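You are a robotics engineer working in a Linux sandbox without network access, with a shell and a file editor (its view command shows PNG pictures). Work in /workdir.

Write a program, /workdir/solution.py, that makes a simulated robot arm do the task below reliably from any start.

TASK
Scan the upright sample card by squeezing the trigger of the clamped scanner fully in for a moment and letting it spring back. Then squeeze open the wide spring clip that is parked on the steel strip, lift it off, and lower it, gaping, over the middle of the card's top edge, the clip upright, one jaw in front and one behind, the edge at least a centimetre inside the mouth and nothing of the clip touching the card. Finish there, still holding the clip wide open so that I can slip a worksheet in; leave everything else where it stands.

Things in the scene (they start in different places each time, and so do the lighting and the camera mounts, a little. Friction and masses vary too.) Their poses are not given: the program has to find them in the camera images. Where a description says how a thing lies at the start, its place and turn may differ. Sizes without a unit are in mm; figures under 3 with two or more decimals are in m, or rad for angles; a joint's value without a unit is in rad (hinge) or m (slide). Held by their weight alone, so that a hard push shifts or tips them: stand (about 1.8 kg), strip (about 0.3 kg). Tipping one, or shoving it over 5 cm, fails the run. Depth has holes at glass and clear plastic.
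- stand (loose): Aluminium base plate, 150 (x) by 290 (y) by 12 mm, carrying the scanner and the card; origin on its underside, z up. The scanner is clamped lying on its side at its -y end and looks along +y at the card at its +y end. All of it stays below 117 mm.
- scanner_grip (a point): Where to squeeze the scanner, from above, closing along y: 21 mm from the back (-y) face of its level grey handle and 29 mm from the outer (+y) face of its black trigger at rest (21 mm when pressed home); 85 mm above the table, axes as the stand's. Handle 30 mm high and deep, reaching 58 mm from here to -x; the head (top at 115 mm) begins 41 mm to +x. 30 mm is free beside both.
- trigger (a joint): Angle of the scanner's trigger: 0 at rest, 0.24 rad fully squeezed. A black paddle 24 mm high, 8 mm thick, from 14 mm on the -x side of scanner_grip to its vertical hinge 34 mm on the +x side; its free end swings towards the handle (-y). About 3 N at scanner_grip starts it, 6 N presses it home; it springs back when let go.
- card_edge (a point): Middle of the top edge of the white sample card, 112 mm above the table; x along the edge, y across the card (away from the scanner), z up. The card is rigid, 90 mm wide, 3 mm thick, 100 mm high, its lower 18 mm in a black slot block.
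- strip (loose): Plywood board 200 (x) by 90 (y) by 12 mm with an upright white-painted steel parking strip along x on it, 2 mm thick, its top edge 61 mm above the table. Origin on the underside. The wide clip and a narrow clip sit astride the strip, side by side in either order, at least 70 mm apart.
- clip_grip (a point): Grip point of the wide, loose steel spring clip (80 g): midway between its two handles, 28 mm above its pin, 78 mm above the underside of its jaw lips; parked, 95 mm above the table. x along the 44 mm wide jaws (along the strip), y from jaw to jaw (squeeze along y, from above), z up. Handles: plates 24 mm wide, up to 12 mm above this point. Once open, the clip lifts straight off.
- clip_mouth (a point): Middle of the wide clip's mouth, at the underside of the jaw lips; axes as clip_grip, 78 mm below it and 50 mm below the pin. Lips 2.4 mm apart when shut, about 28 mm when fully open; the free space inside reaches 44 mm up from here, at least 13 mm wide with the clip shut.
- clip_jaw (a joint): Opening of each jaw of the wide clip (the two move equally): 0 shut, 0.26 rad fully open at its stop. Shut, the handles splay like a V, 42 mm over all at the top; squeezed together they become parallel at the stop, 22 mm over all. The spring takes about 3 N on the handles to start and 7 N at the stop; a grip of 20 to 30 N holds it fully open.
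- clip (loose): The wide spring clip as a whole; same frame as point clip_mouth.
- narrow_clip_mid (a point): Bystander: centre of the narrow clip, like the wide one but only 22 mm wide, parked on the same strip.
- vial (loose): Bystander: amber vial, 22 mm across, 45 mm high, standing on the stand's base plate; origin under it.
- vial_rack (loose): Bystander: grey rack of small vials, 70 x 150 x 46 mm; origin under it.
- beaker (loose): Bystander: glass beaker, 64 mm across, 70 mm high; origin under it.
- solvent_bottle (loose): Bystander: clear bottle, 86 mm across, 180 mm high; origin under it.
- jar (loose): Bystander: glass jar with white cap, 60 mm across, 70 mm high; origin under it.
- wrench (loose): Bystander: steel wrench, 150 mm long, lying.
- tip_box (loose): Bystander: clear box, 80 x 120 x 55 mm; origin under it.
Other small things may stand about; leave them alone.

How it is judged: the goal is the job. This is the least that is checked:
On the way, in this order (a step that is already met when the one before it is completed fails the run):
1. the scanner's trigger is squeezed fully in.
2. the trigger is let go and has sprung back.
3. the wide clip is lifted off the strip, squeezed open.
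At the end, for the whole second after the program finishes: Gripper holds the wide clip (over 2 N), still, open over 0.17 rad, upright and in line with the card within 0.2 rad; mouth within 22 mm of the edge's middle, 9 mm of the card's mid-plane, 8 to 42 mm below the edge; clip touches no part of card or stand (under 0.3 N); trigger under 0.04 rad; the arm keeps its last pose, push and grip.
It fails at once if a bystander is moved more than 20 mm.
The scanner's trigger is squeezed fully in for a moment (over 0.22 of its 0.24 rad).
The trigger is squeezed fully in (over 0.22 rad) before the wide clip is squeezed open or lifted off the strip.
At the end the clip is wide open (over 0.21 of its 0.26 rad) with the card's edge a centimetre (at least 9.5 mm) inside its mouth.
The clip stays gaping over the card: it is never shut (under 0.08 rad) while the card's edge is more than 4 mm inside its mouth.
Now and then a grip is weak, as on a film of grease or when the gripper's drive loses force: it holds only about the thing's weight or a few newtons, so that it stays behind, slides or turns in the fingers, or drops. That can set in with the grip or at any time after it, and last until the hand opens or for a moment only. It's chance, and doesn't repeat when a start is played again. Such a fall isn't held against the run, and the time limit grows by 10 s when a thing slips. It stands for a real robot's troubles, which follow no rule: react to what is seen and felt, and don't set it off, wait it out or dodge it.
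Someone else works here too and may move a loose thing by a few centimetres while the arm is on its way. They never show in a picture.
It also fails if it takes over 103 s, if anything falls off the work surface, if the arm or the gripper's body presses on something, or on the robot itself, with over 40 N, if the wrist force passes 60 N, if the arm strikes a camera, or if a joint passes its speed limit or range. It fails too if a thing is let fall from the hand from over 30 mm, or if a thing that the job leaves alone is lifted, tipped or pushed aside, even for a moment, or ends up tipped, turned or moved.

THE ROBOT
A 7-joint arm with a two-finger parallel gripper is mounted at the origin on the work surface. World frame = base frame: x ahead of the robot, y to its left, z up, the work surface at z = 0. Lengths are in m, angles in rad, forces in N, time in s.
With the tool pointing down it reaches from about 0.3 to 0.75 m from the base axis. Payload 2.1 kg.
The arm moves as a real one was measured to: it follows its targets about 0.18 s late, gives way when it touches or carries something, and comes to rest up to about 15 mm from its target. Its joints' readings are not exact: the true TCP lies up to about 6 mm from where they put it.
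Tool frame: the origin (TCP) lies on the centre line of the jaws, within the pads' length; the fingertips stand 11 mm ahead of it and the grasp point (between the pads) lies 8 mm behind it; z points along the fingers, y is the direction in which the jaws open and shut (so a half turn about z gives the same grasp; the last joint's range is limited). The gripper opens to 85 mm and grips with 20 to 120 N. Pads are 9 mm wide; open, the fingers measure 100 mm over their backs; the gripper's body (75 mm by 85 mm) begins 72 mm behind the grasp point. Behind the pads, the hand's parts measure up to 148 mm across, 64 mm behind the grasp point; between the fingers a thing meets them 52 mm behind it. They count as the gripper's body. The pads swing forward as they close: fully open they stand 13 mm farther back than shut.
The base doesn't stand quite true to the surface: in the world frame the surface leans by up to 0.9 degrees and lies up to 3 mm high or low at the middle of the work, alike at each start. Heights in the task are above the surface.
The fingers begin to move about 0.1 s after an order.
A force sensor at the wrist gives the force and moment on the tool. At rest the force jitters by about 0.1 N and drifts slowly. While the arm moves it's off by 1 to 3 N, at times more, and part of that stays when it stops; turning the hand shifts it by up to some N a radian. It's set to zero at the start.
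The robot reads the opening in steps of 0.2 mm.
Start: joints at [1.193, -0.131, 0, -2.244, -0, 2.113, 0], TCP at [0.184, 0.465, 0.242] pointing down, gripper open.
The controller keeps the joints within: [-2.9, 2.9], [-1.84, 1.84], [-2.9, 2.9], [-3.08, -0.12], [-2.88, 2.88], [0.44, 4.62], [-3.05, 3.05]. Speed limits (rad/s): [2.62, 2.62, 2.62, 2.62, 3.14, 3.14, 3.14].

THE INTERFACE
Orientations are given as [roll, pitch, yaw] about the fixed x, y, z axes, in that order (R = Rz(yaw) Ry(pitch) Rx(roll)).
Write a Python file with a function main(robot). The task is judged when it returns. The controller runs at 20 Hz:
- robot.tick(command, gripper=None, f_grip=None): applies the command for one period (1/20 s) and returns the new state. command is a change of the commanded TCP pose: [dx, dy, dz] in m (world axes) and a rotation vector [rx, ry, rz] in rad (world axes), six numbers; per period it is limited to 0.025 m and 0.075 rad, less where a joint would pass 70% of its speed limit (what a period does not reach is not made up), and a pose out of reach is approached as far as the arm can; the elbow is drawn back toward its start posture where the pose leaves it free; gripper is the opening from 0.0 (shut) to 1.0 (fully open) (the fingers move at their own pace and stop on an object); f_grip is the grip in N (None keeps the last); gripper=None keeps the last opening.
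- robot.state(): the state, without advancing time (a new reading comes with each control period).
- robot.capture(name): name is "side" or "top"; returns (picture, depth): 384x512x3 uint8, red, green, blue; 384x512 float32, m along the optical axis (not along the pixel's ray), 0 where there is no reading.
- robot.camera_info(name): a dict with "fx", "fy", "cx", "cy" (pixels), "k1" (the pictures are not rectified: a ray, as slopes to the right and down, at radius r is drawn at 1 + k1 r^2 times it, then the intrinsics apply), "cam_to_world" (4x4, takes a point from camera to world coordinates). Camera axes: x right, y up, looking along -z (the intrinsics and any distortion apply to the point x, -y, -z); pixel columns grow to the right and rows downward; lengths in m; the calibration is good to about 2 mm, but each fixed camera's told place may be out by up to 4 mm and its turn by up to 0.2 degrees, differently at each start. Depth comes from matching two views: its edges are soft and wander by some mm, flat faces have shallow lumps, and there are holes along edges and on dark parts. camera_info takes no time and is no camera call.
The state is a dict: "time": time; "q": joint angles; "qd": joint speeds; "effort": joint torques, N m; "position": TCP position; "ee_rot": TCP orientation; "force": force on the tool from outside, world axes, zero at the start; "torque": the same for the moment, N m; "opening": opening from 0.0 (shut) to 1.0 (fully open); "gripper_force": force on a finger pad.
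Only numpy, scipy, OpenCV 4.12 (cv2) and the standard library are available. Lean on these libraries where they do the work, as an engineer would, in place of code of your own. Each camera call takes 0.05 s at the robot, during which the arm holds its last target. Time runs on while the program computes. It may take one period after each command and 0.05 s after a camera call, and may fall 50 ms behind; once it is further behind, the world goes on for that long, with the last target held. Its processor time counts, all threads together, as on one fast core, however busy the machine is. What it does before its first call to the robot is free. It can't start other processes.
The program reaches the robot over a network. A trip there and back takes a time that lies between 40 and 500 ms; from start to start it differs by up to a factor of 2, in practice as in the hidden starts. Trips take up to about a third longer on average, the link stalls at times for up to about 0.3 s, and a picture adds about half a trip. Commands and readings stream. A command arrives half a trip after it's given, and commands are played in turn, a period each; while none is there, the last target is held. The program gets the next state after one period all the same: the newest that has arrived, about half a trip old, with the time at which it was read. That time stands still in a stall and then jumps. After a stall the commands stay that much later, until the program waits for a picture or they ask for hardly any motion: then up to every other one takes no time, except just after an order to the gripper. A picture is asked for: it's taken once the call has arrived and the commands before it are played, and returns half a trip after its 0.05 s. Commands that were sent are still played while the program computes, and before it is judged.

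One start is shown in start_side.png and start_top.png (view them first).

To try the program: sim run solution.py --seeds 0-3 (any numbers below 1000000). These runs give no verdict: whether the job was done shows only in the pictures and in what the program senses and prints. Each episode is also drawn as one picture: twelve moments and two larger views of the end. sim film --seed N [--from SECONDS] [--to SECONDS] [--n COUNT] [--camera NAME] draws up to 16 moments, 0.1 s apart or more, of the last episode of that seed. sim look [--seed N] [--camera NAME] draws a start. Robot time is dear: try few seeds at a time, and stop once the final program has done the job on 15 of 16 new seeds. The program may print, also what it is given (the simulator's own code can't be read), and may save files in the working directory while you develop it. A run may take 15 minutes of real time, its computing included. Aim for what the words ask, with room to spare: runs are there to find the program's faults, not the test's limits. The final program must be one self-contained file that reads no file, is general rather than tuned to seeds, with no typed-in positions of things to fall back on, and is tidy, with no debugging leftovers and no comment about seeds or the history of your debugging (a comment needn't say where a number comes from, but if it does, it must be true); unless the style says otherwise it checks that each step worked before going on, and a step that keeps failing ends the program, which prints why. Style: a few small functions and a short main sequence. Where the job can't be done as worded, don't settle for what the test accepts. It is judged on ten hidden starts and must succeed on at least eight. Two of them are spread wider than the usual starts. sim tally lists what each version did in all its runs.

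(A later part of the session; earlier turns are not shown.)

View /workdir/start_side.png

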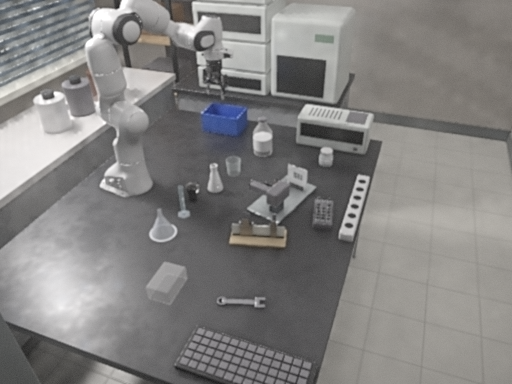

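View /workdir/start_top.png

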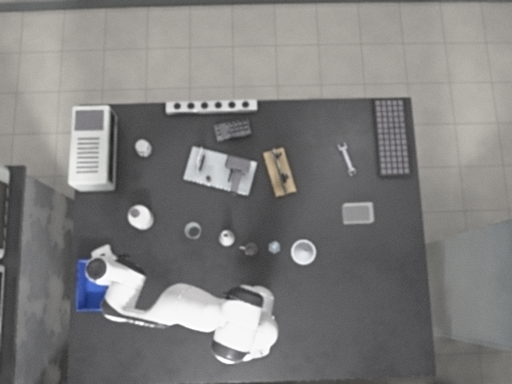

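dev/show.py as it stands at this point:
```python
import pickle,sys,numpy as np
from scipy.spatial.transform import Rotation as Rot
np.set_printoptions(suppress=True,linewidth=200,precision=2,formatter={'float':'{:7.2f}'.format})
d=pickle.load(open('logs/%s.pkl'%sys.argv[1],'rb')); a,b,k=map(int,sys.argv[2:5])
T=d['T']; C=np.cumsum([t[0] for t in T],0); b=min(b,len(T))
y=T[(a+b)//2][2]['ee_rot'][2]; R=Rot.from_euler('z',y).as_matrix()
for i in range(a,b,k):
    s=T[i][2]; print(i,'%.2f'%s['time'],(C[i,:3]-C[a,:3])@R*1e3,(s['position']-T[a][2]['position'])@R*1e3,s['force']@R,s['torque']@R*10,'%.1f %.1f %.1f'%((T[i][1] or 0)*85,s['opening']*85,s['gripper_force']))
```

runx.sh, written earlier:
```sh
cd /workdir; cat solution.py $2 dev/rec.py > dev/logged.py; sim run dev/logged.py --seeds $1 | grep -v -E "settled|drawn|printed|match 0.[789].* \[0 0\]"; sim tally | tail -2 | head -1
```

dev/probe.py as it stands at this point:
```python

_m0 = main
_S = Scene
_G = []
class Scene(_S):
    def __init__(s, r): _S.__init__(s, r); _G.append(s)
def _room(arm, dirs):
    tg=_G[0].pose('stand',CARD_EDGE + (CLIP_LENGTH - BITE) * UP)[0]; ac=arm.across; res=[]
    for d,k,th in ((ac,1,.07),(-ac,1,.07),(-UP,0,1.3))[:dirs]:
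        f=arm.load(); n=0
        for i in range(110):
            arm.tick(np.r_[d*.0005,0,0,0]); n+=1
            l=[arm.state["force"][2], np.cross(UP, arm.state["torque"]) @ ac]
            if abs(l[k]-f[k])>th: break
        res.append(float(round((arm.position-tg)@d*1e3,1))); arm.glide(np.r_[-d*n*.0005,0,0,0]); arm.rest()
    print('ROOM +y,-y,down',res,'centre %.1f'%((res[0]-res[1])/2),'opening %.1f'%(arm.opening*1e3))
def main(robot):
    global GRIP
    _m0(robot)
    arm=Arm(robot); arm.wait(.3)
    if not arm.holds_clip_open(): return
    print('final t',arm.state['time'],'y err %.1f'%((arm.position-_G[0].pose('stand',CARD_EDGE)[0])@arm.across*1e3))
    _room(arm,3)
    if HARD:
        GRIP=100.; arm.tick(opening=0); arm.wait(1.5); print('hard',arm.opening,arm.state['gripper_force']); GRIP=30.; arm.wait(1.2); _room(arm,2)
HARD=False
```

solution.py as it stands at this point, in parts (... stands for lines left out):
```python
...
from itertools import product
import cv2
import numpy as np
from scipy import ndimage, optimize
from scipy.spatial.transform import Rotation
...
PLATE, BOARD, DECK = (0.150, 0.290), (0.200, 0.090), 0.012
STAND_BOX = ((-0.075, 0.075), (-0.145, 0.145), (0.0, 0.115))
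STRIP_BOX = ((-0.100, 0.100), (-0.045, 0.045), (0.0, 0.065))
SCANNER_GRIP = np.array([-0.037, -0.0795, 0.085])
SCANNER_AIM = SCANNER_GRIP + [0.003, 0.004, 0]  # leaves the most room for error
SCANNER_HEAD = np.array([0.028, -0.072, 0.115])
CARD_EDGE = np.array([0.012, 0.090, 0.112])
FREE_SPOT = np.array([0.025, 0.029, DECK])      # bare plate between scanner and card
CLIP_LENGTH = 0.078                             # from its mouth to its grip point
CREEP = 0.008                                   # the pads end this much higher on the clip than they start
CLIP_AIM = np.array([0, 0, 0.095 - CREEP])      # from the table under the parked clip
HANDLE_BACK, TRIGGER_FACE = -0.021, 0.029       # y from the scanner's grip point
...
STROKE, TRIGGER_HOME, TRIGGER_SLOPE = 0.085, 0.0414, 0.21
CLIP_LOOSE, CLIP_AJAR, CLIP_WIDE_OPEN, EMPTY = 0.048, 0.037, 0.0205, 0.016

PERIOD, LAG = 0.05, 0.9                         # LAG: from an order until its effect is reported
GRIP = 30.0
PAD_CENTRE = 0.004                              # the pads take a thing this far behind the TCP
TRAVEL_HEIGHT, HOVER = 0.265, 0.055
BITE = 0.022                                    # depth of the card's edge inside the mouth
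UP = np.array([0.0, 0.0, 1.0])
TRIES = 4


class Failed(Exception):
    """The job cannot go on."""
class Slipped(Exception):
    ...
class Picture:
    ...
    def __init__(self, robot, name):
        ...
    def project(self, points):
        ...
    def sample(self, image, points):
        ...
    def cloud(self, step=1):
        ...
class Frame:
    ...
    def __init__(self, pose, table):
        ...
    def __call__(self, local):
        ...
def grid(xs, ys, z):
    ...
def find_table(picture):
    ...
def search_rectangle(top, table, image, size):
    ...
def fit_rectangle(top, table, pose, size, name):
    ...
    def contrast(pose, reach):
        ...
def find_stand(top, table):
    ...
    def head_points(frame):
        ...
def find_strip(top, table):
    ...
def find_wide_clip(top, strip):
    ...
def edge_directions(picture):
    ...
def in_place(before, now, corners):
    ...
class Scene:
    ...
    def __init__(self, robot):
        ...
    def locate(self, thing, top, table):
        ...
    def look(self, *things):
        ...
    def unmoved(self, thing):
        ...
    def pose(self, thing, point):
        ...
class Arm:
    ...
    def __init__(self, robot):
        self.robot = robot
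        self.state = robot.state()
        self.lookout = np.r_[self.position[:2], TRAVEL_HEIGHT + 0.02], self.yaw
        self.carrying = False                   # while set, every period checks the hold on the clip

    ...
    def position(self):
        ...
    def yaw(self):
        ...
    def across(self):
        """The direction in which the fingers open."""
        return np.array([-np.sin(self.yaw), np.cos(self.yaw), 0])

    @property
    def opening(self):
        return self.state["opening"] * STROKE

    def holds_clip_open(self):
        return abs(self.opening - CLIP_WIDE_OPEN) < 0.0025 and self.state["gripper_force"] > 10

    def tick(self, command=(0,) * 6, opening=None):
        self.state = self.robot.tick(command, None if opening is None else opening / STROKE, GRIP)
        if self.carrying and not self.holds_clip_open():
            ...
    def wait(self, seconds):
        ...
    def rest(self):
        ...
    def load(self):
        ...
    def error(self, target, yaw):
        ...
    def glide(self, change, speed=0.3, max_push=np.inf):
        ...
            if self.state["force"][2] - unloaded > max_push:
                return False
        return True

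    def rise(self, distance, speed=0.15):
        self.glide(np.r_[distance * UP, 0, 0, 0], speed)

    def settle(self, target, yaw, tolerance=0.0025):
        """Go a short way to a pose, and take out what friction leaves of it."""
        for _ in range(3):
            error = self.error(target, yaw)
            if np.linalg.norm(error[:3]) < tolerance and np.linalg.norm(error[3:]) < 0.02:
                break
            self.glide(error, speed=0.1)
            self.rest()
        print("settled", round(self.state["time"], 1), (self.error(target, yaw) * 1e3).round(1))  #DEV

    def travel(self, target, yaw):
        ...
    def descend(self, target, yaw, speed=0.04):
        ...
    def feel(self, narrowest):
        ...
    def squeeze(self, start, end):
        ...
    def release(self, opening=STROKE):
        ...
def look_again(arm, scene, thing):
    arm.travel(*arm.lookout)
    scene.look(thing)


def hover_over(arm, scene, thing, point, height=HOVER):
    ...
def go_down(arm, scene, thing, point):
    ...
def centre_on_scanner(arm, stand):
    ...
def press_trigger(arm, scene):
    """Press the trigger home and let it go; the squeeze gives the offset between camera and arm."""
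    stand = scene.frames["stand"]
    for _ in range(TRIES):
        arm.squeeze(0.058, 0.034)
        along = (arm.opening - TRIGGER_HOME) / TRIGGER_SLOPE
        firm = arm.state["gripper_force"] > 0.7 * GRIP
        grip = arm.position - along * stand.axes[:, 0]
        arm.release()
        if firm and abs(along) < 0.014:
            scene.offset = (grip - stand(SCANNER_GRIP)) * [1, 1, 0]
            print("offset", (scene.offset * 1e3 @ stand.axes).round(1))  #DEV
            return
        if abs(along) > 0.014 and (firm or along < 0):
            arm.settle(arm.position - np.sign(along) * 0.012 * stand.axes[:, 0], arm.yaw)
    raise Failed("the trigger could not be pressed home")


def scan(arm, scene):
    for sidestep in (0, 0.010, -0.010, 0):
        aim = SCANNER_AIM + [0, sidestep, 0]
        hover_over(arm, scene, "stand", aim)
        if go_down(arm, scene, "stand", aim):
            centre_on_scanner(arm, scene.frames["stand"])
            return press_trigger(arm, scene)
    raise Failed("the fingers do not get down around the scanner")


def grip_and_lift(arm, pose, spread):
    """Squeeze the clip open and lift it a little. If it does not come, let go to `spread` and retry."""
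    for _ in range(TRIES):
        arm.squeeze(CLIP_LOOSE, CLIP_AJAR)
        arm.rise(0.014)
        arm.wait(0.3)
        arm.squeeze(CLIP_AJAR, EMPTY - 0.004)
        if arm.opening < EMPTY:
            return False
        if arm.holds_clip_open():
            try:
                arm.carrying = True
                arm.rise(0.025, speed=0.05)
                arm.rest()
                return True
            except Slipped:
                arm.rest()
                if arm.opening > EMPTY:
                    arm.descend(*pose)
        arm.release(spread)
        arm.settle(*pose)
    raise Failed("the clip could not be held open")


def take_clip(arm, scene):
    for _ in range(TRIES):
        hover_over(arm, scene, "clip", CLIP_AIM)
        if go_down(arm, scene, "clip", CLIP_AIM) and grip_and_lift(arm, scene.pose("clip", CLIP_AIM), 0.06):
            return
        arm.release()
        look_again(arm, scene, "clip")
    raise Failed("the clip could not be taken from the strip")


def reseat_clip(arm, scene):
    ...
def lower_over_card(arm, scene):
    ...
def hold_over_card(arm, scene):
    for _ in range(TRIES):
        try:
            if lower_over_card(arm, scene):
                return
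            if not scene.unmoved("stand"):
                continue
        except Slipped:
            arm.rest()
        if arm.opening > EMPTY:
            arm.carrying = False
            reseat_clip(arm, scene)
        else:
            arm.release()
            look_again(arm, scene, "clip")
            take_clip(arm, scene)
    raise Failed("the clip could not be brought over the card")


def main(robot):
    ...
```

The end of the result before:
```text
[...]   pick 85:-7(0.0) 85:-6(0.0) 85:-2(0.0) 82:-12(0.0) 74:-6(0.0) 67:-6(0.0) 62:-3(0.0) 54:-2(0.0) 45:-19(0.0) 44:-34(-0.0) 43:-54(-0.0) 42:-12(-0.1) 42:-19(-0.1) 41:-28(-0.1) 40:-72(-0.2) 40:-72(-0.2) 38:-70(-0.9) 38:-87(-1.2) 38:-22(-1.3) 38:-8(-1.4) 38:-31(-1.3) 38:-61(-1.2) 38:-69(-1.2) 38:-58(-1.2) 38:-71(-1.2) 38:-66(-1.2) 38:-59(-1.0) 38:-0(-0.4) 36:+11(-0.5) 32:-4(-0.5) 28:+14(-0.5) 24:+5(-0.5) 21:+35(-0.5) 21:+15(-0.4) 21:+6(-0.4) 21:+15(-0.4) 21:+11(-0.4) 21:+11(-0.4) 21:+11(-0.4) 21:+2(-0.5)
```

```bash
cd /workdir; python3 - <<'E'
import pickle,numpy as np
from scipy.spatial.transform import Rotation as Rot
for k in (134314,131326,106304,112320):
    d=pickle.load(open('/workdir/logs/%d.pkl'%k,'rb')); T=d['T']; a=d['C'][-1][1]
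    R=Rot.from_euler('z',T[a][2]['ee_rot'][2]).as_matrix(); t0=np.mean([t[2]['torque'] for t in T[a:a+8]],0)
    tq=np.array([((t[2]['torque']-t0)@R)[0] for t in T[a:]]); i=a+np.argmax(tq<-.1); j=a+np.argmax(tq>.12)
    def tilt(i): return (Rot.from_euler('xyz',T[i][2]['ee_rot']).apply([0,0,74.])@R)[:2].round(1)
    b=d['C'][5][1]
    print(k,'mouth-TCP: pick',tilt(b),tilt(b+110),'final',tilt(a),'contacts',tilt(i),tilt(j))
E
```

```text
134314 mouth-TCP: pick [0.1 0.4] [1.  0.4] final [ 0.1 -0. ] contacts [0.3 0.2] [ 0.2 -0.7]
131326 mouth-TCP: pick [0.3 0.5] [1.1 0.4] final [ 0. -0.] contacts [ 0.1 -0. ] [ 0.  -0.6]
106304 mouth-TCP: pick [0.4 0.3] [0.7 0.6] final [0.  0.2] contacts [0.1 0.4] [0.1 0.4]
112320 mouth-TCP: pick [ 0.5 -0.1] [ 0.6 -0.1] final [0.4 0.3] contacts [0.5 0.5] [-0.1 -0.3]
```

```bash
cd /workdir; sed -i 's/arm.rise(0.014)/arm.rise(0.018)/; s/arm.rise(0.025, speed=0.05)/arm.rise(0.022, speed=0.05)/' solution.py
cat > dev/inj.py <<'E'

_m1 = main
class _Inj:
    def __init__(s, r, mode): s.r=r; s.mode=mode; s.n=0; s.on=False; s.done=False; s.g=1.; s.k=0; s.held=0
    def state(s): return s.r.state()
    def camera_info(s,n): return s.r.camera_info(n)
    def capture(s,n):
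        c=s.r.capture(n); s.n+=1
        if s.mode=='moved' and s.n<=2: c=tuple(np.roll(a,(3,6),(0,1)) for a in c)
        return c
    def tick(s,c,g=None,f=None):
        st=s.r.state()
        if g is not None: s.g=g
        held=st['opening']*85<23 and st['gripper_force']>20; z=st['position'][2]; s.held=s.held+1 if held else 0
        if not s.done and not s.on:
            s.on={'carry':held and z>.24,'drop':held and z>.24,'stay':s.held>24,'trig':s.g*85<47}.get(s.mode,False)
            if s.on: print('INJECT',s.mode,st['time'])
        if s.on:
            s.k+=1
            if s.g*85>47.5 or (s.mode in('stay','drop') and s.k>16): s.on=False; s.done=True; g=s.g
            else: g={'carry':39,'stay':50,'trig':47,'drop':60}[s.mode]/85
        return s.r.tick(c,g,f)
def main(robot):
    k=int(abs(robot.camera_info('top')['cam_to_world'][0][3])*1e6)
    _m1(_Inj(robot,{120473:'moved',134314:'carry',131326:'stay',106304:'carry',112320:'trig'}[k]))
E
sh dev/runx.sh 12-16 "dev/inj.py dev/probe.py"
```

```text
seed 12: stopped at 103.01 s: out of time (103.01 s, 0.05 s of it while the program computed)
  peaks (forces smoothed over 0.04 s; joint_speed as a share of its limit): {'wrist_N': 6.07, 'joint_speed': 0.26}
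    seen stand [ 0.548   0.1637 -0.1882]
    seen clip [ 0.5881 -0.185  -0.1197]
    match 0.9 [-6 -3]
    seen stand [ 0.5614  0.1894 -0.1869]
    touch 63.1 -0.6
    squeezed 42.0 42.3 30.275294668972492
    offset [ 0.5 -4.9  0. ]
    match 0.9 [-6 -3]
    seen clip [ 0.6011 -0.1597 -0.1153]
    squeezed 74.1 37.7 3.0991926952265203
    squeezed 77.4 20.1 29.512400329113007
    load [ 0.08 -0.01]
    Done: card scanned, clip held open over its edge.
    final t 96.1667 y err 0.9
seed 13: ran (91.96 s, 0.07 s of it while the program computed)
  peaks (forces smoothed over 0.04 s; joint_speed as a share of its limit): {'wrist_N': 8.68, 'joint_speed': 0.18}
    seen stand [ 0.4737  0.2088 -0.1381]
    seen clip [ 0.4801 -0.1318 -0.5638]
    touch 57.1 -1.11
    squeezed 19.7 41.8 29.991108351332514
    offset [ 2.  -1.3  0. ]
    squeezed 34.6 37.7 3.9046571297980393
    squeezed 37.9 21.0 28.309074746794067
    INJECT carry 41.0917
    SLIP 41.75 [ 0.489 -0.089  0.266] 0.026846662763466044 5.6878429811058595
    squeezed 62.4 37.7 2.8641854971647263
    squeezed 65.6 20.6 29.089730463456362
    load [-0.21 -0.  ]
    Done: card scanned, clip held open over its edge.
    final t 77.6833 y err -1.8
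    ROOM +y,-y,down [12.6, 9.4, 24.4] centre 1.6 opening 20.1
    log 134314 t_end 90.175
seed 14: stopped at 103.01 s: out of time (103.01 s, 0.13 s of it while the program computed)
  peaks (forces smoothed over 0.04 s; joint_speed as a share of its limit): {'wrist_N': 11.89, 'joint_speed': 0.34}
    seen stand [0.4638 0.126  0.2192]
    seen clip [ 0.6027 -0.1173  0.1206]
    touch 61.7 -0.34
    squeezed 21.1 40.9 29.480120060288755
    offset [ 4.7 -5.5  0. ]
    squeezed 34.8 37.7 3.668851984669174
    squeezed 38.1 20.8 28.367021372396266
    INJECT stay 38.3917
    SLIP 39.05 [ 0.611 -0.12   0.103] 0.025637353629976583 6.210720636744327
    squeezed 48.6 37.5 2.641589154591202
    squeezed 51.9 12.1 0.12710021063867316
    seen clip [ 0.6147 -0.1426  0.3145]
    squeezed 78.7 37.7 3.08824087260291
    squeezed 81.9 20.1 29.07334952695237
    load [-0.11 -0.  ]
    Done: card scanned, clip held open over its edge.
    final t 96.1417 y err 1.2
seed 15: stopped at 103.01 s: out of time (103.01 s, 0.05 s of it while the program computed)
  peaks (forces smoothed over 0.04 s; joint_speed as a share of its limit): {'wrist_N': 5.13, 'joint_speed': 0.3}
    seen stand [ 0.5069 -0.2183 -0.2728]
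    seen clip [0.593  0.2975 0.2544]
    touch 61.7 -0.26
    squeezed 26.3 41.4 30.050741155391734
    offset [ 6.5 -5.9  0. ]
    squeezed 46.5 37.7 3.110835598781705
    squeezed 49.8 19.8 30.02585730912415
    INJECT carry 52.7917
    SLIP 53.28 [0.608 0.284 0.266] 0.027088524590163938 3.978680429281667
    squeezed 76.6 37.7 2.9330163658596575
    squeezed 79.9 19.8 30.10600849221158
    load [-0.26  0.01]
    Done: card scanned, clip held open over its edge.
    final t 91.55 y err -0.0
    ROOM +y,-y,down [8.7, 12.2, 24.9] centre -1.8 opening 19.8
    log 106304 t_end 102.7417
seed 16: ran (80.19 s, 0.13 s of it while the program computed)
  peaks (forces smoothed over 0.04 s; joint_speed as a share of its limit): {'wrist_N': 9.79, 'joint_speed': 0.48}
    seen stand [ 0.4705  0.2757 -0.0871]
    seen clip [ 0.5302 -0.1524  0.6895]
    touch 60.0 0.26
    INJECT trig 17.6667
    squeezed 19.5 47.2 4.407617571414448
    squeezed 22.9 40.9 29.615481924265623
    offset [4.9 4.6 0. ]
    squeezed 43.4 37.7 3.0530365160666406
    squeezed 46.7 20.1 29.421970546245575
    load [-0.4  0. ]
    Done: card scanned, clip held open over its edge.
    final t 66.4583 y err 0.9
    ROOM +y,-y,down [5.8, 16.3, 25.2] centre -5.2 opening 20.1
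    log 112320 t_end 78.5667
5 run
version 12, dev/logged.py: 5 runs, on seeds 12-16; peak wrist force 12 N, highest fall 12 mm, largest shift of a thing to be left alone 10 mm
```

```bash
cd /workdir; sim film --seed 14 --from 38 --to 53 --n 16; ls -t pics | head -3
```

```text
picture: /workdir/pics/part_0_14.png
part_0_14.png
film_46_16.png
film_46_15.png
```

View /workdir/pics/part_0_14.png

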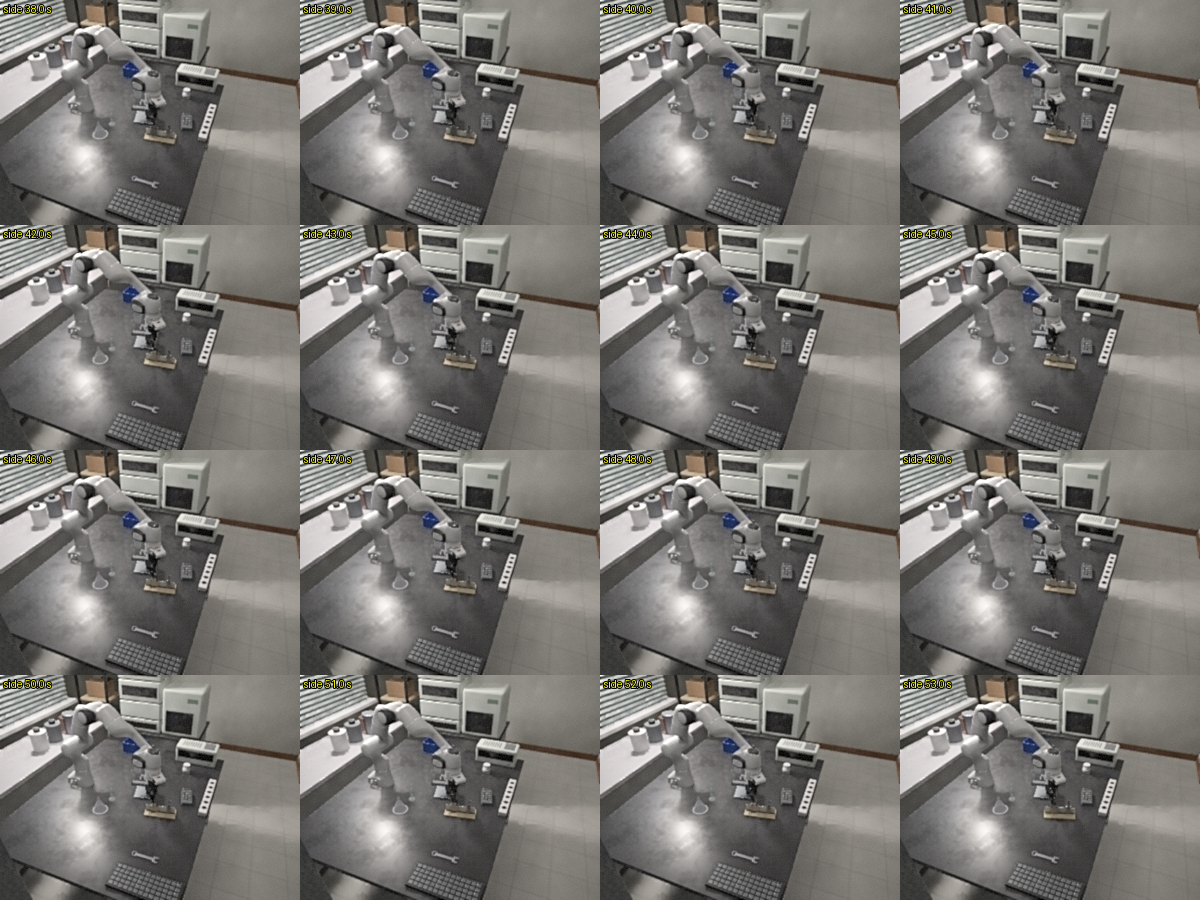

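```bash
cd /workdir; ls -la logs/131326.pkl; cat > dev/inj2.py <<'E'
E
sed -e 's/{120473.*}\[k\]/"stay"/' dev/inj.py > dev/inj2.py; cat >> dev/inj2.py <<'E'
def look_again(arm,scene,thing): raise Failed('relook')
def hold_over_card(arm,scene): pass
E
sh dev/runx.sh 14 dev/inj2.py | grep -v seen;  python3 - <<'E'
import pickle,numpy as np,subprocess
d=pickle.load(open('/workdir/logs/131326.pkl','rb')); a=d['C'][5][1]
print(subprocess.run('cd /workdir; python3 dev/show.py %d %d 4'%(131326,a+110)+' 4' if 0 else 'cd /workdir; python3 dev/show.py 131326 %d %d 4'%(a,a+420),shell=True,capture_output=True,text=True).stdout)
E
```

```text
-rw-r--r-- 1 agent agent 11720476 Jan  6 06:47 logs/131326.pkl
seed 14: ran (55.13 s)
  peaks (forces smoothed over 0.04 s; joint_speed as a share of its limit): {'wrist_N': 11.75, 'joint_speed': 0.33}
    touch 61.7 -0.34
    squeezed 21.1 40.9 29.483872217824683
    offset [ 4.7 -5.5  0. ]
    squeezed 34.8 37.7 3.6704629094975645
    squeezed 38.1 20.8 28.373581468040356
    INJECT stay 38.3417
    SLIP 38.97 [ 0.611 -0.12   0.101] 0.02321873536299766 7.575827711602869
    squeezed 48.6 37.5 2.550804052480089
    squeezed 51.9 12.1 0.17574460525793256
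    Stopped: relook
    log 131326 t_end 53.3333
1 run
version 13, dev/logged.py: 1 runs, on seeds 14; peak wrist force 12 N, highest fall 8 mm, largest shift of a thing to be left alone 10 mm
571 33.13 [   0.00    0.00    0.00] [   0.00    0.00    0.00] [  -0.22    0.65   -0.26] [   0.27   -0.20    0.05] 48.0 84.9 0.0
575 33.35 [   0.00    0.00    0.00] [   0.00    0.01   -0.00] [  -0.22    0.70   -0.43] [   0.39   -0.14   -0.01] 44.8 84.9 0.0
579 33.54 [   0.00    0.00    0.00] [   0.00    0.01   -0.00] [   0.01    0.48   -0.37] [   0.33   -0.24    0.07] 41.6 84.9 0.0
583 33.70 [   0.00    0.00    0.00] [   0.02    0.01    0.00] [  -0.17    0.44   -0.33] [   0.28   -0.30    0.01] 38.4 81.5 0.0
587 33.94 [   0.00    0.00    0.00] [   0.05    0.01    0.01] [  -0.24    0.45   -0.29] [   0.37   -0.28    0.02] 37.6 45.5 0.0
591 34.14 [   0.00    0.00    0.00] [   0.04   -0.06    0.01] [  -0.26    0.54   -0.02] [   0.36   -0.13    0.01] 37.6 41.4 0.6
595 34.31 [   0.00    0.00    0.00] [   0.87   -0.69    0.57] [  -1.23    0.40    4.85] [  -0.55    2.19    0.04] 37.6 38.7 4.1
599 34.54 [   0.00    0.00    0.00] [   0.92   -1.27    1.03] [  -0.70    0.11    3.13] [   0.07    1.61    0.04] 37.6 37.7 3.6
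603 34.74 [   0.00    0.00    0.00] [   0.95   -1.20    1.03] [  -0.51   -0.05    3.25] [  -0.18    1.74   -0.01] 37.6 37.7 3.6
607 34.92 [   0.00    0.00    5.56] [   0.95   -1.20    1.03] [  -0.27    0.20    3.47] [  -0.29    1.89   -0.12] 37.6 37.7 3.7
611 35.15 [   0.00    0.00   17.31] [   0.95   -1.20    1.03] [  -0.57    0.03    3.35] [  -0.24    1.83   -0.06] 37.6 37.7 3.7
615 35.33 [   0.00    0.00   18.00] [   0.95   -1.20    1.03] [  -0.61    0.17    3.31] [  -0.30    1.89   -0.02] 37.6 37.7 3.7
619 35.52 [   0.00    0.00   18.00] [   1.03   -1.20    1.24] [  -0.17    0.50    0.10] [   0.24    0.47    0.05] 37.0 37.7 2.8
623 35.68 [   0.00    0.00   18.00] [   1.66   -0.61    2.28] [   0.44    0.31   -0.98] [   0.43    0.05   -0.04] 33.8 37.7 2.7
627 35.92 [   0.00    0.00   18.00] [   3.36   -0.63    8.42] [  -0.75    0.62   -0.60] [   0.31    0.03    0.06] 30.6 37.7 2.7
631 36.14 [   0.00    0.00   18.00] [   3.37   -0.68    9.44] [  -0.16    0.83   -0.95] [   0.29    0.16   -0.05] 27.4 37.0 2.8
635 36.35 [   0.00    0.00   18.00] [   3.31   -0.68    9.43] [  -0.08    0.64   -0.57] [   0.39    0.10   -0.07] 24.2 33.6 3.4
639 36.52 [   0.00    0.00   18.00] [   3.31   -0.66    9.42] [  -0.03    0.51   -1.06] [   0.23    0.12    0.03] 21.0 30.7 3.8
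643 36.74 [   0.00    0.00   18.00] [   3.29   -0.64    9.42] [   0.03    0.72   -1.10] [   0.39    0.15    0.02] 17.8 27.6 6.2
647 36.95 [   0.00    0.00   18.00] [   3.29   -0.63    9.41] [  -0.04    0.49   -1.01] [   0.43   -0.02   -0.05] 14.6 24.4 7.2
651 37.14 [   0.00    0.00   18.00] [   3.29   -0.62    9.41] [  -0.00    0.56   -0.95] [   0.21    0.13    0.02] 12.2 21.5 21.3
655 37.34 [   0.00    0.00   18.00] [   3.29   -0.61    9.41] [   0.26    0.48   -1.06] [   0.33    0.10   -0.07] 12.2 20.8 28.4
659 37.53 [   0.00    0.00   18.00] [   3.29   -0.61    9.41] [  -0.13    0.59   -0.74] [   0.29    0.09   -0.03] 12.2 20.8 28.4
663 37.73 [   0.00    0.00   18.00] [   3.29   -0.60    9.41] [  -0.18    0.78   -0.90] [   0.43    0.13   -0.10] 12.2 20.8 28.4
667 37.93 [   0.00    0.00   18.00] [   3.30   -0.59    9.41] [  -0.14    0.69   -0.79] [   0.40    0.15   -0.03] 12.2 20.8 28.4
671 38.12 [   0.00    0.00   18.28] [   3.30   -0.59    9.41] [   0.24    0.75   -1.02] [   0.36    0.04   -0.08] 12.2 20.8 28.4
675 38.34 [   0.00    0.00   24.23] [   3.30   -0.58    9.41] [  -0.02    0.65   -1.10] [   0.35    0.12   -0.05] 12.2 20.8 28.4
679 38.53 [   0.00    0.00   33.77] [   3.30   -0.57    9.41] [   0.21    0.70   -0.75] [   0.42    0.08    0.00] 50.0 20.8 28.4
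683 38.74 [   0.00    0.00   39.72] [   3.30   -0.57    9.42] [   0.22    0.63   -0.90] [   0.36    0.12   -0.11] 50.0 20.8 28.4
687 38.92 [   0.00    0.00   40.00] [   3.01   -0.44   10.94] [  -0.17    0.95   -1.19] [   0.38    0.04    0.01] 50.0 20.8 28.4
691 39.12 [   0.00    0.00   40.00] [   2.31   -0.11   17.85] [   0.40    0.14   -0.58] [   0.47    0.08   -0.04] 50.0 45.5 0.0
695 39.34 [   0.00    0.00   40.00] [   1.81    0.17   29.71] [  -0.20    0.61   -0.00] [   0.40   -0.02   -0.08] 12.2 50.1 0.0
699 39.48 [   0.00    0.00   40.00] [   1.57    0.30   33.06] [  -0.05    0.60    0.17] [   0.31    0.13   -0.12] 12.2 50.1 0.0
703 39.74 [   0.00    0.00   40.00] [   1.35    0.36   33.18] [   0.30    0.45   -0.27] [   0.36   -0.04   -0.12] 12.2 48.6 0.0
707 39.95 [  -0.01   -0.01   39.83] [   1.32    0.37   33.17] [  -0.08    0.59   -0.03] [   0.32    0.10   -0.08] 12.2 17.9 0.0
711 40.14 [  -0.19   -0.23   35.90] [   1.31    0.37   33.16] [   0.07    0.18   -0.26] [   0.28    0.08   -0.05] 12.2 12.1 0.0
715 40.33 [  -0.56   -0.69   27.95] [   1.31    0.38   33.17] [  -0.02    0.75   -0.35] [   0.36    0.09   -0.09] 12.2 12.1 0.0
719 40.50 [  -1.00   -1.23   18.50] [   1.31    0.38   33.17] [   0.27    0.52   -0.36] [   0.31    0.09   -0.02] 12.2 12.1 0.0
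723 40.75 [  -1.37   -1.68   10.55] [   1.23    0.40   33.14] [   0.14    0.31   -0.26] [   0.32    0.01   -0.11] 12.2 12.1 0.0
727 40.94 [  -1.55   -1.90    6.62] [   0.58    0.62   31.19] [   0.18    0.67    0.17] [   0.30    0.03    0.02] 12.2 12.1 0.0
731 41.13 [  -1.56   -1.91    6.45] [  -1.50    1.21   24.67] [  -0.19    2.11   10.54] [   8.78   -0.45    0.07] 12.2 12.1 6.3
735 41.33 [  -1.56   -1.91    6.45] [  -1.04    2.26   24.73] [  -1.32    1.65    7.68] [   5.70    3.12    0.20] 12.2 12.1 4.0
739 41.52 [  -1.56   -1.91    6.45] [  -1.09    2.34   24.53] [  -1.29    2.03    9.40] [   7.13    3.42    0.31] 12.2 12.1 5.0
743 41.74 [  -1.56   -1.91    6.45] [  -1.05    2.53   24.48] [  -1.57    2.07    9.90] [   7.26    3.81    0.33] 12.2 12.1 5.1
747 41.93 [  -1.56   -1.91    6.45] [  -1.05    2.53   24.48] [  -1.56    2.03    9.79] [   7.21    3.70    0.34] 60.0 12.1 5.1
751 42.15 [  -1.56   -1.91    6.45] [  -1.05    2.53   24.48] [  -1.30    2.12    9.77] [   7.22    3.73    0.30] 60.0 12.1 5.1
755 42.31 [  -1.56   -1.91    6.45] [  -1.05    2.52   24.48] [  -1.49    1.88    9.80] [   7.26    3.70    0.41] 60.0 12.1 5.1
759 42.53 [  -1.56   -1.91    6.45] [  -1.19    2.52   24.11] [  -0.39    1.46    5.33] [   4.13    0.02    0.05] 60.0 18.1 2.5
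763 42.72 [  -1.56   -1.91    6.45] [  -2.66    2.73   18.43] [  -0.35    0.14    0.25] [   0.96   -0.39   -0.02] 60.0 45.5 0.0
767 42.92 [  -1.56   -1.91    6.45] [  -4.00    2.81    8.17] [  -2.14    2.32    4.49] [   5.15    5.01   -0.41] 60.0 60.0 2.0
771 43.14 [  -1.56   -1.91    6.45] [  -3.90    2.99    8.28] [  -1.72    2.33    3.66] [   3.95    3.42   -0.35] 60.0 60.0 1.6
775 43.33 [   0.27   -4.18    2.12] [  -3.89    2.99    8.28] [  -1.67    1.75    3.86] [   3.98    3.42   -0.29] 60.0 60.0 1.6
779 43.51 [   2.09   -6.44   -2.21] [  -3.90    2.98    8.28] [  -1.61    1.92    3.82] [   4.12    3.55   -0.32] 60.0 60.0 1.6
783 43.72 [   2.09   -6.44   -2.21] [  -3.90    2.99    8.28] [  -1.52    1.92    3.80] [   4.03    3.41   -0.37] 60.0 60.0 1.6
787 43.94 [   2.09   -6.44   -2.21] [  -3.53    2.70    8.24] [  -2.08    2.18    3.83] [   3.96    4.74   -0.47] 60.0 60.0 1.6
791 44.10 [   2.09   -6.44   -2.21] [  -2.05    1.60    7.10] [  -2.04    2.75    5.62] [   4.74    5.07   -0.59] 60.0 60.0 2.1
795 44.33 [   2.09   -6.44   -2.21] [  -1.44    1.23    6.66] [  -2.12    2.36    5.44] [   4.44    5.52   -0.61] 60.0 60.0 2.0
799 44.54 [   2.32   -6.97   -3.54] [  -1.44    1.22    6.66] [  -2.10    2.79    5.37] [   4.53    5.51   -0.68] 60.0 60.0 2.1
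803 44.71 [   3.24   -9.08   -8.91] [  -1.44    1.22    6.66] [  -2.07    2.52    5.29] [   4.58    5.50   -0.61] 60.0 60.0 2.1
807 44.95 [   3.30   -9.21   -9.26] [  -1.44    1.22    6.66] [  -2.18    2.68    5.36] [   4.63    5.53   -0.61] 60.0 60.0 2.1
811 45.12 [   3.30   -9.21   -9.26] [  -1.42    1.18    6.59] [  -2.35    3.05    6.22] [   4.78    6.46   -0.76] 60.0 60.0 2.3
815 45.34 [   3.30   -9.21   -9.26] [  -0.21    0.33    5.21] [  -2.74    3.30    8.30] [   6.11    6.54   -0.72] 60.0 60.0 3.1
819 45.53 [   3.30   -9.21   -9.26] [   0.48    0.07    4.47] [  -2.77    3.57    8.46] [   6.73    7.15   -0.74] 60.0 60.0 3.2
823 45.73 [   3.26   -9.29   -9.50] [   0.48    0.07    4.47] [  -2.84    3.36    8.64] [   6.64    7.12   -0.83] 60.0 60.0 3.2
827 45.93 [   2.71  -10.53  -13.20] [   0.48    0.07    4.47] [  -2.94    3.47    8.61] [   6.58    7.08   -0.73] 60.0 60.0 3.2
831 46.14 [   2.57  -10.83  -14.11] [   0.48    0.07    4.47] [  -2.65    3.43    8.46] [   6.56    7.11   -0.79] 60.0 60.0 3.2
835 46.31 [   2.57  -10.83  -14.11] [   0.48    0.07    4.47] [  -2.46    3.37    8.74] [   6.58    7.10   -0.78] 60.0 60.0 3.2
839 46.48 [   2.57  -10.83  -14.11] [   0.44   -0.00    4.33] [  -3.05    3.42    9.61] [   6.88    7.31   -0.87] 60.0 60.0 3.5
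843 46.74 [   2.57  -10.83  -14.11] [   0.43   -0.14    4.23] [  -2.60    3.95   10.31] [   7.46    7.67   -0.80] 60.0 60.0 3.9
847 46.95 [   2.57  -10.83  -14.11] [   0.43   -0.14    4.23] [  -3.00    3.88   10.75] [   7.54    7.59   -0.91] 60.0 60.0 3.9
851 47.13 [   2.57  -10.83  -14.11] [   0.43   -0.14    4.23] [  -2.72    4.10   10.53] [   7.51    7.60   -0.81] 45.6 60.0 3.9
855 47.30 [   2.57  -10.83  -14.11] [   0.42   -0.15    4.23] [  -2.77    4.06   10.43] [   7.65    7.52   -0.83] 42.4 60.0 3.9
859 47.55 [   2.57  -10.83  -14.11] [   0.42   -0.15    4.23] [  -2.91    4.04   10.47] [   7.59    7.61   -0.80] 39.2 60.0 3.9
863 47.73 [   2.57  -10.83  -14.11] [   0.37   -3.04   -3.90] [  -2.85    5.11   12.63] [  11.94    7.20   -0.64] 37.6 45.7 5.5
867 47.92 [   2.57  -10.83  -14.11] [   0.63   -2.96   -4.27] [  -0.21    1.14    3.97] [   3.20    0.16   -0.02] 37.6 42.6 1.2
871 48.14 [   2.57  -10.83  -14.11] [   0.60   -3.11   -7.41] [  -0.25    1.05    3.11] [   3.33   -0.45    0.10] 37.6 39.2 1.3
875 48.27 [   2.57  -10.83  -14.11] [   0.56   -3.90   -7.78] [  -0.44    2.42    5.34] [   5.57    0.82    0.03] 37.6 37.5 2.6
879 48.54 [   2.57  -10.83  -14.11] [   0.56   -3.91   -7.78] [  -0.68    2.36    5.58] [   5.06    1.27   -0.07] 37.6 37.5 2.5
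883 48.74 [   2.57  -10.83  -11.48] [   0.56   -3.90   -7.78] [  -0.46    2.18    5.41] [   5.23    1.23   -0.03] 37.6 37.5 2.6
887 48.95 [   2.57  -10.83    1.25] [   0.56   -3.91   -7.78] [  -0.53    2.41    5.68] [   5.32    1.16   -0.05] 37.6 37.5 2.6
891 49.12 [   2.57  -10.83    3.89] [   0.56   -3.90   -7.78] [  -0.33    2.35    5.51] [   5.22    1.13   -0.08] 37.6 37.5 2.6
895 49.34 [   2.57  -10.83    3.89] [   0.64   -3.93   -7.71] [  -0.81    2.53    4.88] [   5.77    2.25   -0.12] 37.6 37.5 2.5
899 49.55 [   2.57  -10.83    3.89] [   1.10   -4.14   -7.07] [  -0.34    1.16   -0.47] [   3.06    1.12   -0.12] 34.6 37.5 0.7
903 49.74 [   2.57  -10.83    3.89] [   1.67   -4.75   -6.28] [  -0.16    1.27   -0.82] [   3.07    0.84   -0.00] 31.4 37.5 0.3
907 49.93 [   2.57  -10.83    3.89] [   1.86   -4.88   -5.96] [  -0.55    1.32   -0.76] [   3.01    0.83   -0.07] 28.2 37.5 0.3
911 50.15 [   2.57  -10.83    3.89] [   2.25   -5.90   -5.33] [  -0.42    0.47   -0.39] [   1.05    0.45    0.08] 25.0 34.8 0.1
915 50.35 [   2.57  -10.83    3.89] [   2.56   -6.64   -4.84] [  -0.20    0.42   -0.24] [   1.28    0.10    0.03] 21.8 31.4 0.1
919 50.52 [   2.57  -10.83    3.89] [   2.66   -6.71   -4.73] [  -0.23    0.68    0.02] [   1.01    0.26   -0.02] 18.6 29.0 0.1
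923 50.73 [   2.57  -10.83    3.89] [   2.69   -6.75   -4.69] [  -0.17    0.33   -0.26] [   0.55    0.04    0.09] 15.4 25.4 0.0
927 50.95 [   2.57  -10.83    3.89] [   2.68   -6.78   -4.69] [  -0.34    0.24   -0.44] [   0.68    0.08   -0.05] 12.2 22.0 0.0
931 51.14 [   2.57  -10.83    3.89] [   2.78   -6.97   -4.50] [  -0.12    0.56    0.55] [   0.02    0.21   -0.02] 12.2 18.9 0.6
935 51.34 [   2.57  -10.83    3.89] [   2.89   -7.10   -4.24] [   0.16    0.61    0.11] [   0.91   -0.01    0.03] 12.2 15.7 0.2
939 51.54 [   2.57  -10.83    3.89] [   2.91   -7.10   -4.18] [   0.04    0.70    0.00] [   0.98   -0.03    0.08] 12.2 12.6 0.2
943 51.71 [   2.57  -10.83    3.89] [   2.91   -7.10   -4.18] [  -0.05    0.82   -0.00] [   1.01   -0.02    0.04] 12.2 12.1 0.2
947 51.89 [   2.57  -10.83    3.89] [   2.91   -7.10   -4.19] [  -0.30    0.51   -0.17] [   1.18   -0.11    0.05] 12.2 12.1 0.2
951 52.13 [   2.57  -10.83    3.89] [   2.91   -7.11   -4.19] [  -0.08    0.52    0.12] [   1.13   -0.08   -0.07] 85.0 12.1 0.2
955 52.34 [   2.57  -10.83    3.89] [   2.91   -7.10   -4.19] [   0.02    0.69   -0.11] [   1.15   -0.10    0.03] 85.0 12.1 0.2
959 52.53 [   2.57  -10.83    3.89] [   2.91   -7.10   -4.19] [  -0.27    0.18   -0.09] [   0.92   -0.14   -0.03] 85.0 12.8 0.1
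963 52.73 [   2.57  -10.83    3.89] [   2.77   -7.07   -4.23] [  -0.11    1.83   -0.61] [   3.83   -0.16    0.13] 85.0 41.6 0.5
967 52.95 [   2.57  -10.83    3.89] [   2.67   -7.04   -4.26] [  -0.29    0.97   -0.31] [   2.97    0.06    0.07] 85.0 74.0 0.3
971 53.14 [   2.57  -10.83    3.89] [   2.65   -7.06   -4.26] [  -0.40    0.75   -0.65] [   2.62   -0.09    0.01] 85.0 84.9 0.3
975 53.33 [   2.57  -10.83    3.89] [   2.65   -7.06   -4.26] [  -0.31    1.12   -0.80] [   2.55   -0.05    0.02] 85.0 84.9 0.3
```

```bash
cd /workdir; python3 - <<'E'
s=open('solution.py').read()
def rep(a,b):
    global s
    assert a in s,a; s=s.replace(a,b)
rep('''        self.lookout = np.r_[self.position[:2], TRAVEL_HEIGHT + 0.02], self.yaw
''','')
rep('''    arm.travel(*arm.lookout)
    scene.look(thing)
''','''    """Swing aside, out of the top camera's view of a thing, and find the thing anew."""
    x, y, _ = scene.frames[thing].pose
    bearing = np.arctan2(y, x) - np.copysign(0.85, y)
    arm.travel(np.array([0.42 * np.cos(bearing), 0.42 * np.sin(bearing), TRAVEL_HEIGHT]), arm.yaw)
    scene.look(thing)
''')
rep('''    def holds_clip_open(self):''','''    def holds_something(self):
        return self.opening > EMPTY and self.state["gripper_force"] > 0.2

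    def holds_clip_open(self):''')
rep('''            if np.linalg.norm(error[:3]) < tolerance and np.linalg.norm(error[3:]) < 0.02:''',
'''            if np.linalg.norm(error[:3] * [1, 1, 0.5]) < tolerance and np.linalg.norm(error[3:]) < 0.025:''')
rep("tolerance=0.0025","tolerance=0.0022")
rep("BITE = 0.022 ","BITE = 0.025 ")
a=s.index("def grip_and_lift"); b=s.index("def take_clip")
s=s[:a]+'''def grip_and_lift(arm, pose, spread):
    """Squeeze the clip open and lift it a little; False if it is not there.

    It is lifted off its seat when only ajar, because the closing pads would press it down and
    wedge it askew. If the grip does not hold, the hand opens to `spread` and starts over.
    """
    for _ in range(TRIES):
        arm.squeeze(CLIP_LOOSE, CLIP_AJAR)
        arm.rise(0.018)
        arm.wait(0.3)
        arm.squeeze(CLIP_AJAR, EMPTY - 0.004)
        if arm.opening < EMPTY:
            return False
        try:
            arm.carrying = True
            arm.rise(0.025, speed=0.05)
            arm.rest()
            return True
        except Slipped:
            arm.wait(2 * LAG)
        if arm.holds_something():
            arm.descend(*pose)
        arm.release(spread)
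        if not arm.descend(*pose):
            return False
        arm.settle(*pose)
    raise Failed("the clip could not be held open")


'''+s[b:]
rep('''scene.pose("clip", CLIP_AIM), 0.06):''','''scene.pose("clip", CLIP_AIM), STROKE):''')
rep('''        except Slipped:
            arm.rest()
        if arm.opening > EMPTY:
''','''        except Slipped:
            arm.wait(2 * LAG)
        if arm.holds_something():
''')
rep('''            arm.release()
            look_again(arm, scene, "clip")
            take_clip(arm, scene)''','''            arm.release()
            take_clip(arm, scene)''')
open('solution.py','w').write(s)
s=open('dev/inj.py').read()
s=s.replace("120473:'moved',134314:'carry',131326:'stay',106304:'carry',112320:'trig'","120473:'moved',134314:'weak',131326:'stay',106304:'moved',112320:'drop'")
s=s.replace("'trig':s.g*85<47}","'trig':s.g*85<47,'weak':s.held>36}").replace("'drop':60}","'drop':60,'weak':40.5}")
s=s.replace("if s.mode=='moved' and s.n<=2:","if s.mode=='moved' and s.n<=2 and (s.r.camera_info('top')['cam_to_world'][0][3]>.11 or s.n==1 and 0 or 1):")
open('dev/inj.py','w').write(s)
E
sed -i 's/    if not arm.holds_clip_open(): return/    if not arm.holds_clip_open() or arm.state["time"]>88: return/' dev/probe.py
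sh dev/runx.sh 12-14 "dev/inj.py dev/probe.py"
```

```text
seed 12: ran (95.6 s, 0.07 s of it while the program computed)
  peaks (forces smoothed over 0.04 s; joint_speed as a share of its limit): {'wrist_N': 6.28, 'joint_speed': 0.28}
    seen stand [ 0.548   0.1637 -0.1882]
    seen clip [ 0.5881 -0.185  -0.1197]
    match 0.91 [-6 -3]
    seen stand [ 0.5616  0.1894 -0.1889]
    touch 61.7 -0.16
    squeezed 33.4 41.8 30.861638747155666
    offset [ 1.9 -5.   0. ]
    match 0.9 [-6 -3]
    seen clip [ 0.6021 -0.1597 -0.1107]
    squeezed 60.7 37.7 3.6553469875727655
    squeezed 64.1 20.1 29.392176568508148
    load [-0.23 -0.02]
    Done: card scanned, clip held open over its edge.
    final t 81.9833 y err -1.1
    ROOM +y,-y,down [7.0, 14.8, 21.7] centre -3.9 opening 20.1
    log 120473 t_end 93.9333
seed 13: ran (80.99 s, 0.1 s of it while the program computed)
  peaks (forces smoothed over 0.04 s; joint_speed as a share of its limit): {'wrist_N': 8.71, 'joint_speed': 0.18}
    seen stand [ 0.4737  0.2088 -0.1381]
    seen clip [ 0.4801 -0.1318 -0.5638]
    touch 56.8 -0.88
    squeezed 19.9 41.8 29.99795513916979
    offset [ 1.9 -1.3  0. ]
    squeezed 33.5 37.7 3.8454455945949917
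    squeezed 36.8 20.8 28.290132645342965
    INJECT weak 37.5917
    SLIP 38.2 [ 0.482 -0.132  0.128] 0.02539549180327869 5.789957015058462
    squeezed 46.3 37.7 3.7241653098794814
    squeezed 49.6 21.0 28.262236908485647
    load [ 0.28 -0.01]
    Done: card scanned, clip held open over its edge.
    final t 67.4417 y err -1.4
    ROOM +y,-y,down [14.3, 6.0, 19.3] centre 4.2 opening 20.6
    log 134314 t_end 79.2417
seed 14: ran (78.18 s, 0.05 s of it while the program computed)
  peaks (forces smoothed over 0.04 s; joint_speed as a share of its limit): {'wrist_N': 8.53, 'joint_speed': 0.34}
    seen stand [0.4638 0.126  0.2192]
    seen clip [ 0.6027 -0.1173  0.1206]
    touch 61.7 -0.34
    squeezed 22.2 40.9 29.51453461583924
    offset [ 4.5 -5.7  0. ]
    squeezed 34.8 37.7 3.661614058962744
    squeezed 38.1 20.3 29.17416491676704
    INJECT stay 38.4083
    SLIP 39.07 [ 0.611 -0.12   0.108] 0.025153629976580796 5.911046210942554
    squeezed 47.3 37.7 3.459211309454986
    squeezed 50.7 19.3 29.313824857526924
    load [ 0.   -0.01]
    Done: card scanned, clip held open over its edge.
    final t 64.7583 y err 1.5
    ROOM +y,-y,down [10.2, 10.2, 21.4] centre 0.0 opening 19.3
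    log 131326 t_end 76.3667
3 run
version 14, dev/logged.py: 3 runs, on seeds 12-14; peak wrist force 9 N, highest fall 12 mm, largest shift of a thing to be left alone 2 mm
```

```bash
cd /workdir; python3 - <<'E'
s=open('solution.py').read()
def rep(a,b):
    global s
    assert a in s,a; s=s.replace(a,b)
rep('''    for sidestep in (0, 0.010, -0.010, 0):
        aim = SCANNER_AIM + [0, sidestep, 0]
''','''    sidestep = 0.0
    for _ in range(TRIES):
        aim = SCANNER_AIM + [0, sidestep, 0]
''')
rep('''            return press_trigger(arm, scene)
''','''            return press_trigger(arm, scene)
        if scene.unmoved("stand"):              # a finger landed on the scanner
            sidestep = -0.010 if sidestep > 0 else 0.010
''')
open('solution.py','w').write(s)
E
sh dev/runx.sh 20-25 "dev/probe.py" | grep -v "squeezed.*37.7"
```

```text
seed 20: ran (61.97 s, 0.07 s of it while the program computed)
  peaks (forces smoothed over 0.04 s; joint_speed as a share of its limit): {'wrist_N': 5.96, 'joint_speed': 0.36}
    seen stand [0.6567 0.0895 0.019 ]
    seen clip [ 0.606  -0.257   0.4297]
    squeezed 18.6 40.9 29.943385404185392
    offset [5.4 2.1 0. ]
    squeezed 36.3 20.1 29.482285380363464
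    load [-0.2  -0.01]
    Done: card scanned, clip held open over its edge.
    final t 49.5833 y err -0.2
    ROOM +y,-y,down [7.4, 14.4, 19.1] centre -3.5 opening 20.1
    log 132306 t_end 60.3583
seed 21: ran (79.33 s, 0.08 s of it while the program computed)
  peaks (forces smoothed over 0.04 s; joint_speed as a share of its limit): {'wrist_N': 3.77, 'joint_speed': 0.34}
    seen stand [ 0.6261 -0.2827 -0.241 ]
    seen clip [ 0.5507  0.1677 -0.1304]
    touch 74.3 -0.09
    squeezed 22.8 42.8 30.682902493863367
    offset [ -1.9 -11.1   0. ]
    squeezed 47.0 20.1 29.257273972034454
    load [0.51 0.01]
    Done: card scanned, clip held open over its edge.
    final t 65.8917 y err 0.2
    ROOM +y,-y,down [8.3, 13.5, 22.8] centre -2.6 opening 20.1
    log 131653 t_end 77.5667
seed 22: ran (63.68 s, 0.05 s of it while the program computed)
  peaks (forces smoothed over 0.04 s; joint_speed as a share of its limit): {'wrist_N': 8.28, 'joint_speed': 0.4}
    seen stand [0.5154 0.2264 0.09  ]
    seen clip [ 0.5142 -0.1269  0.5368]
    touch 56.8 -0.38
    squeezed 19.0 42.1 30.203046749156783
    offset [ 0.5 -1.4  0. ]
    squeezed 35.5 20.1 29.31086629629135
    load [-0.13 -0.01]
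    Done: card scanned, clip held open over its edge.
    final t 50.9 y err -0.8
    ROOM +y,-y,down [7.0, 14.0, 18.8] centre -3.5 opening 20.1
    log 105433 t_end 61.9917
seed 23: ran (79.13 s)
  peaks (forces smoothed over 0.04 s; joint_speed as a share of its limit): {'wrist_N': 7.19, 'joint_speed': 0.3}
    seen stand [ 0.4875 -0.1866 -0.2352]
    seen clip [ 0.5266  0.2339 -0.1672]
    squeezed 23.6 41.4 30.408542454242706
    offset [1.4 2.5 0. ]
    squeezed 48.3 20.1 29.65973138809204
    load [-0.27 -0.02]
    Done: card scanned, clip held open over its edge.
    final t 65.8333 y err 0.2
    ROOM +y,-y,down [8.4, 14.0, 22.2] centre -2.8 opening 20.1
    log 123137 t_end 77.3833
seed 24: ran (60.88 s)
  peaks (forces smoothed over 0.04 s; joint_speed as a share of its limit): {'wrist_N': 7.38, 'joint_speed': 0.19}
    seen stand [0.5098 0.2328 0.0148]
    seen clip [ 0.4704 -0.2403 -0.9226]
    touch 71.8 -0.11
    squeezed 17.1 40.4 30.151405334472656
    offset [ 9.  -9.9  0. ]
    squeezed 34.0 20.1 29.434399902820587
    load [-0.07 -0.03]
    Done: card scanned, clip held open over its edge.
    final t 48.225 y err -0.2
    ROOM +y,-y,down [7.9, 13.6, 18.9] centre -2.8 opening 20.1
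    log 122783 t_end 59.275
seed 25: ran (81.88 s)
  peaks (forces smoothed over 0.04 s; joint_speed as a share of its limit): {'wrist_N': 3.93, 'joint_speed': 0.34}
    seen stand [ 0.54   -0.2839 -0.0778]
    seen clip [0.4955 0.2571 0.0784]
    touch 60.7 -0.15
    squeezed 23.7 40.9 30.217563072801568
    offset [ 7.  -4.9  0. ]
    squeezed 48.7 19.8 29.662112295627594
    load [-0.06  0.02]
    Done: card scanned, clip held open over its edge.
    final t 68.6083 y err -0.2
    ROOM +y,-y,down [7.7, 13.7, 23.8] centre -3.0 opening 19.8
    log 108193 t_end 80.2083
6 run
version 15, dev/logged.py: 6 runs, on seeds 20-25; peak wrist force 8 N, highest fall 0 mm, largest shift of a thing to be left alone 2 mm
```

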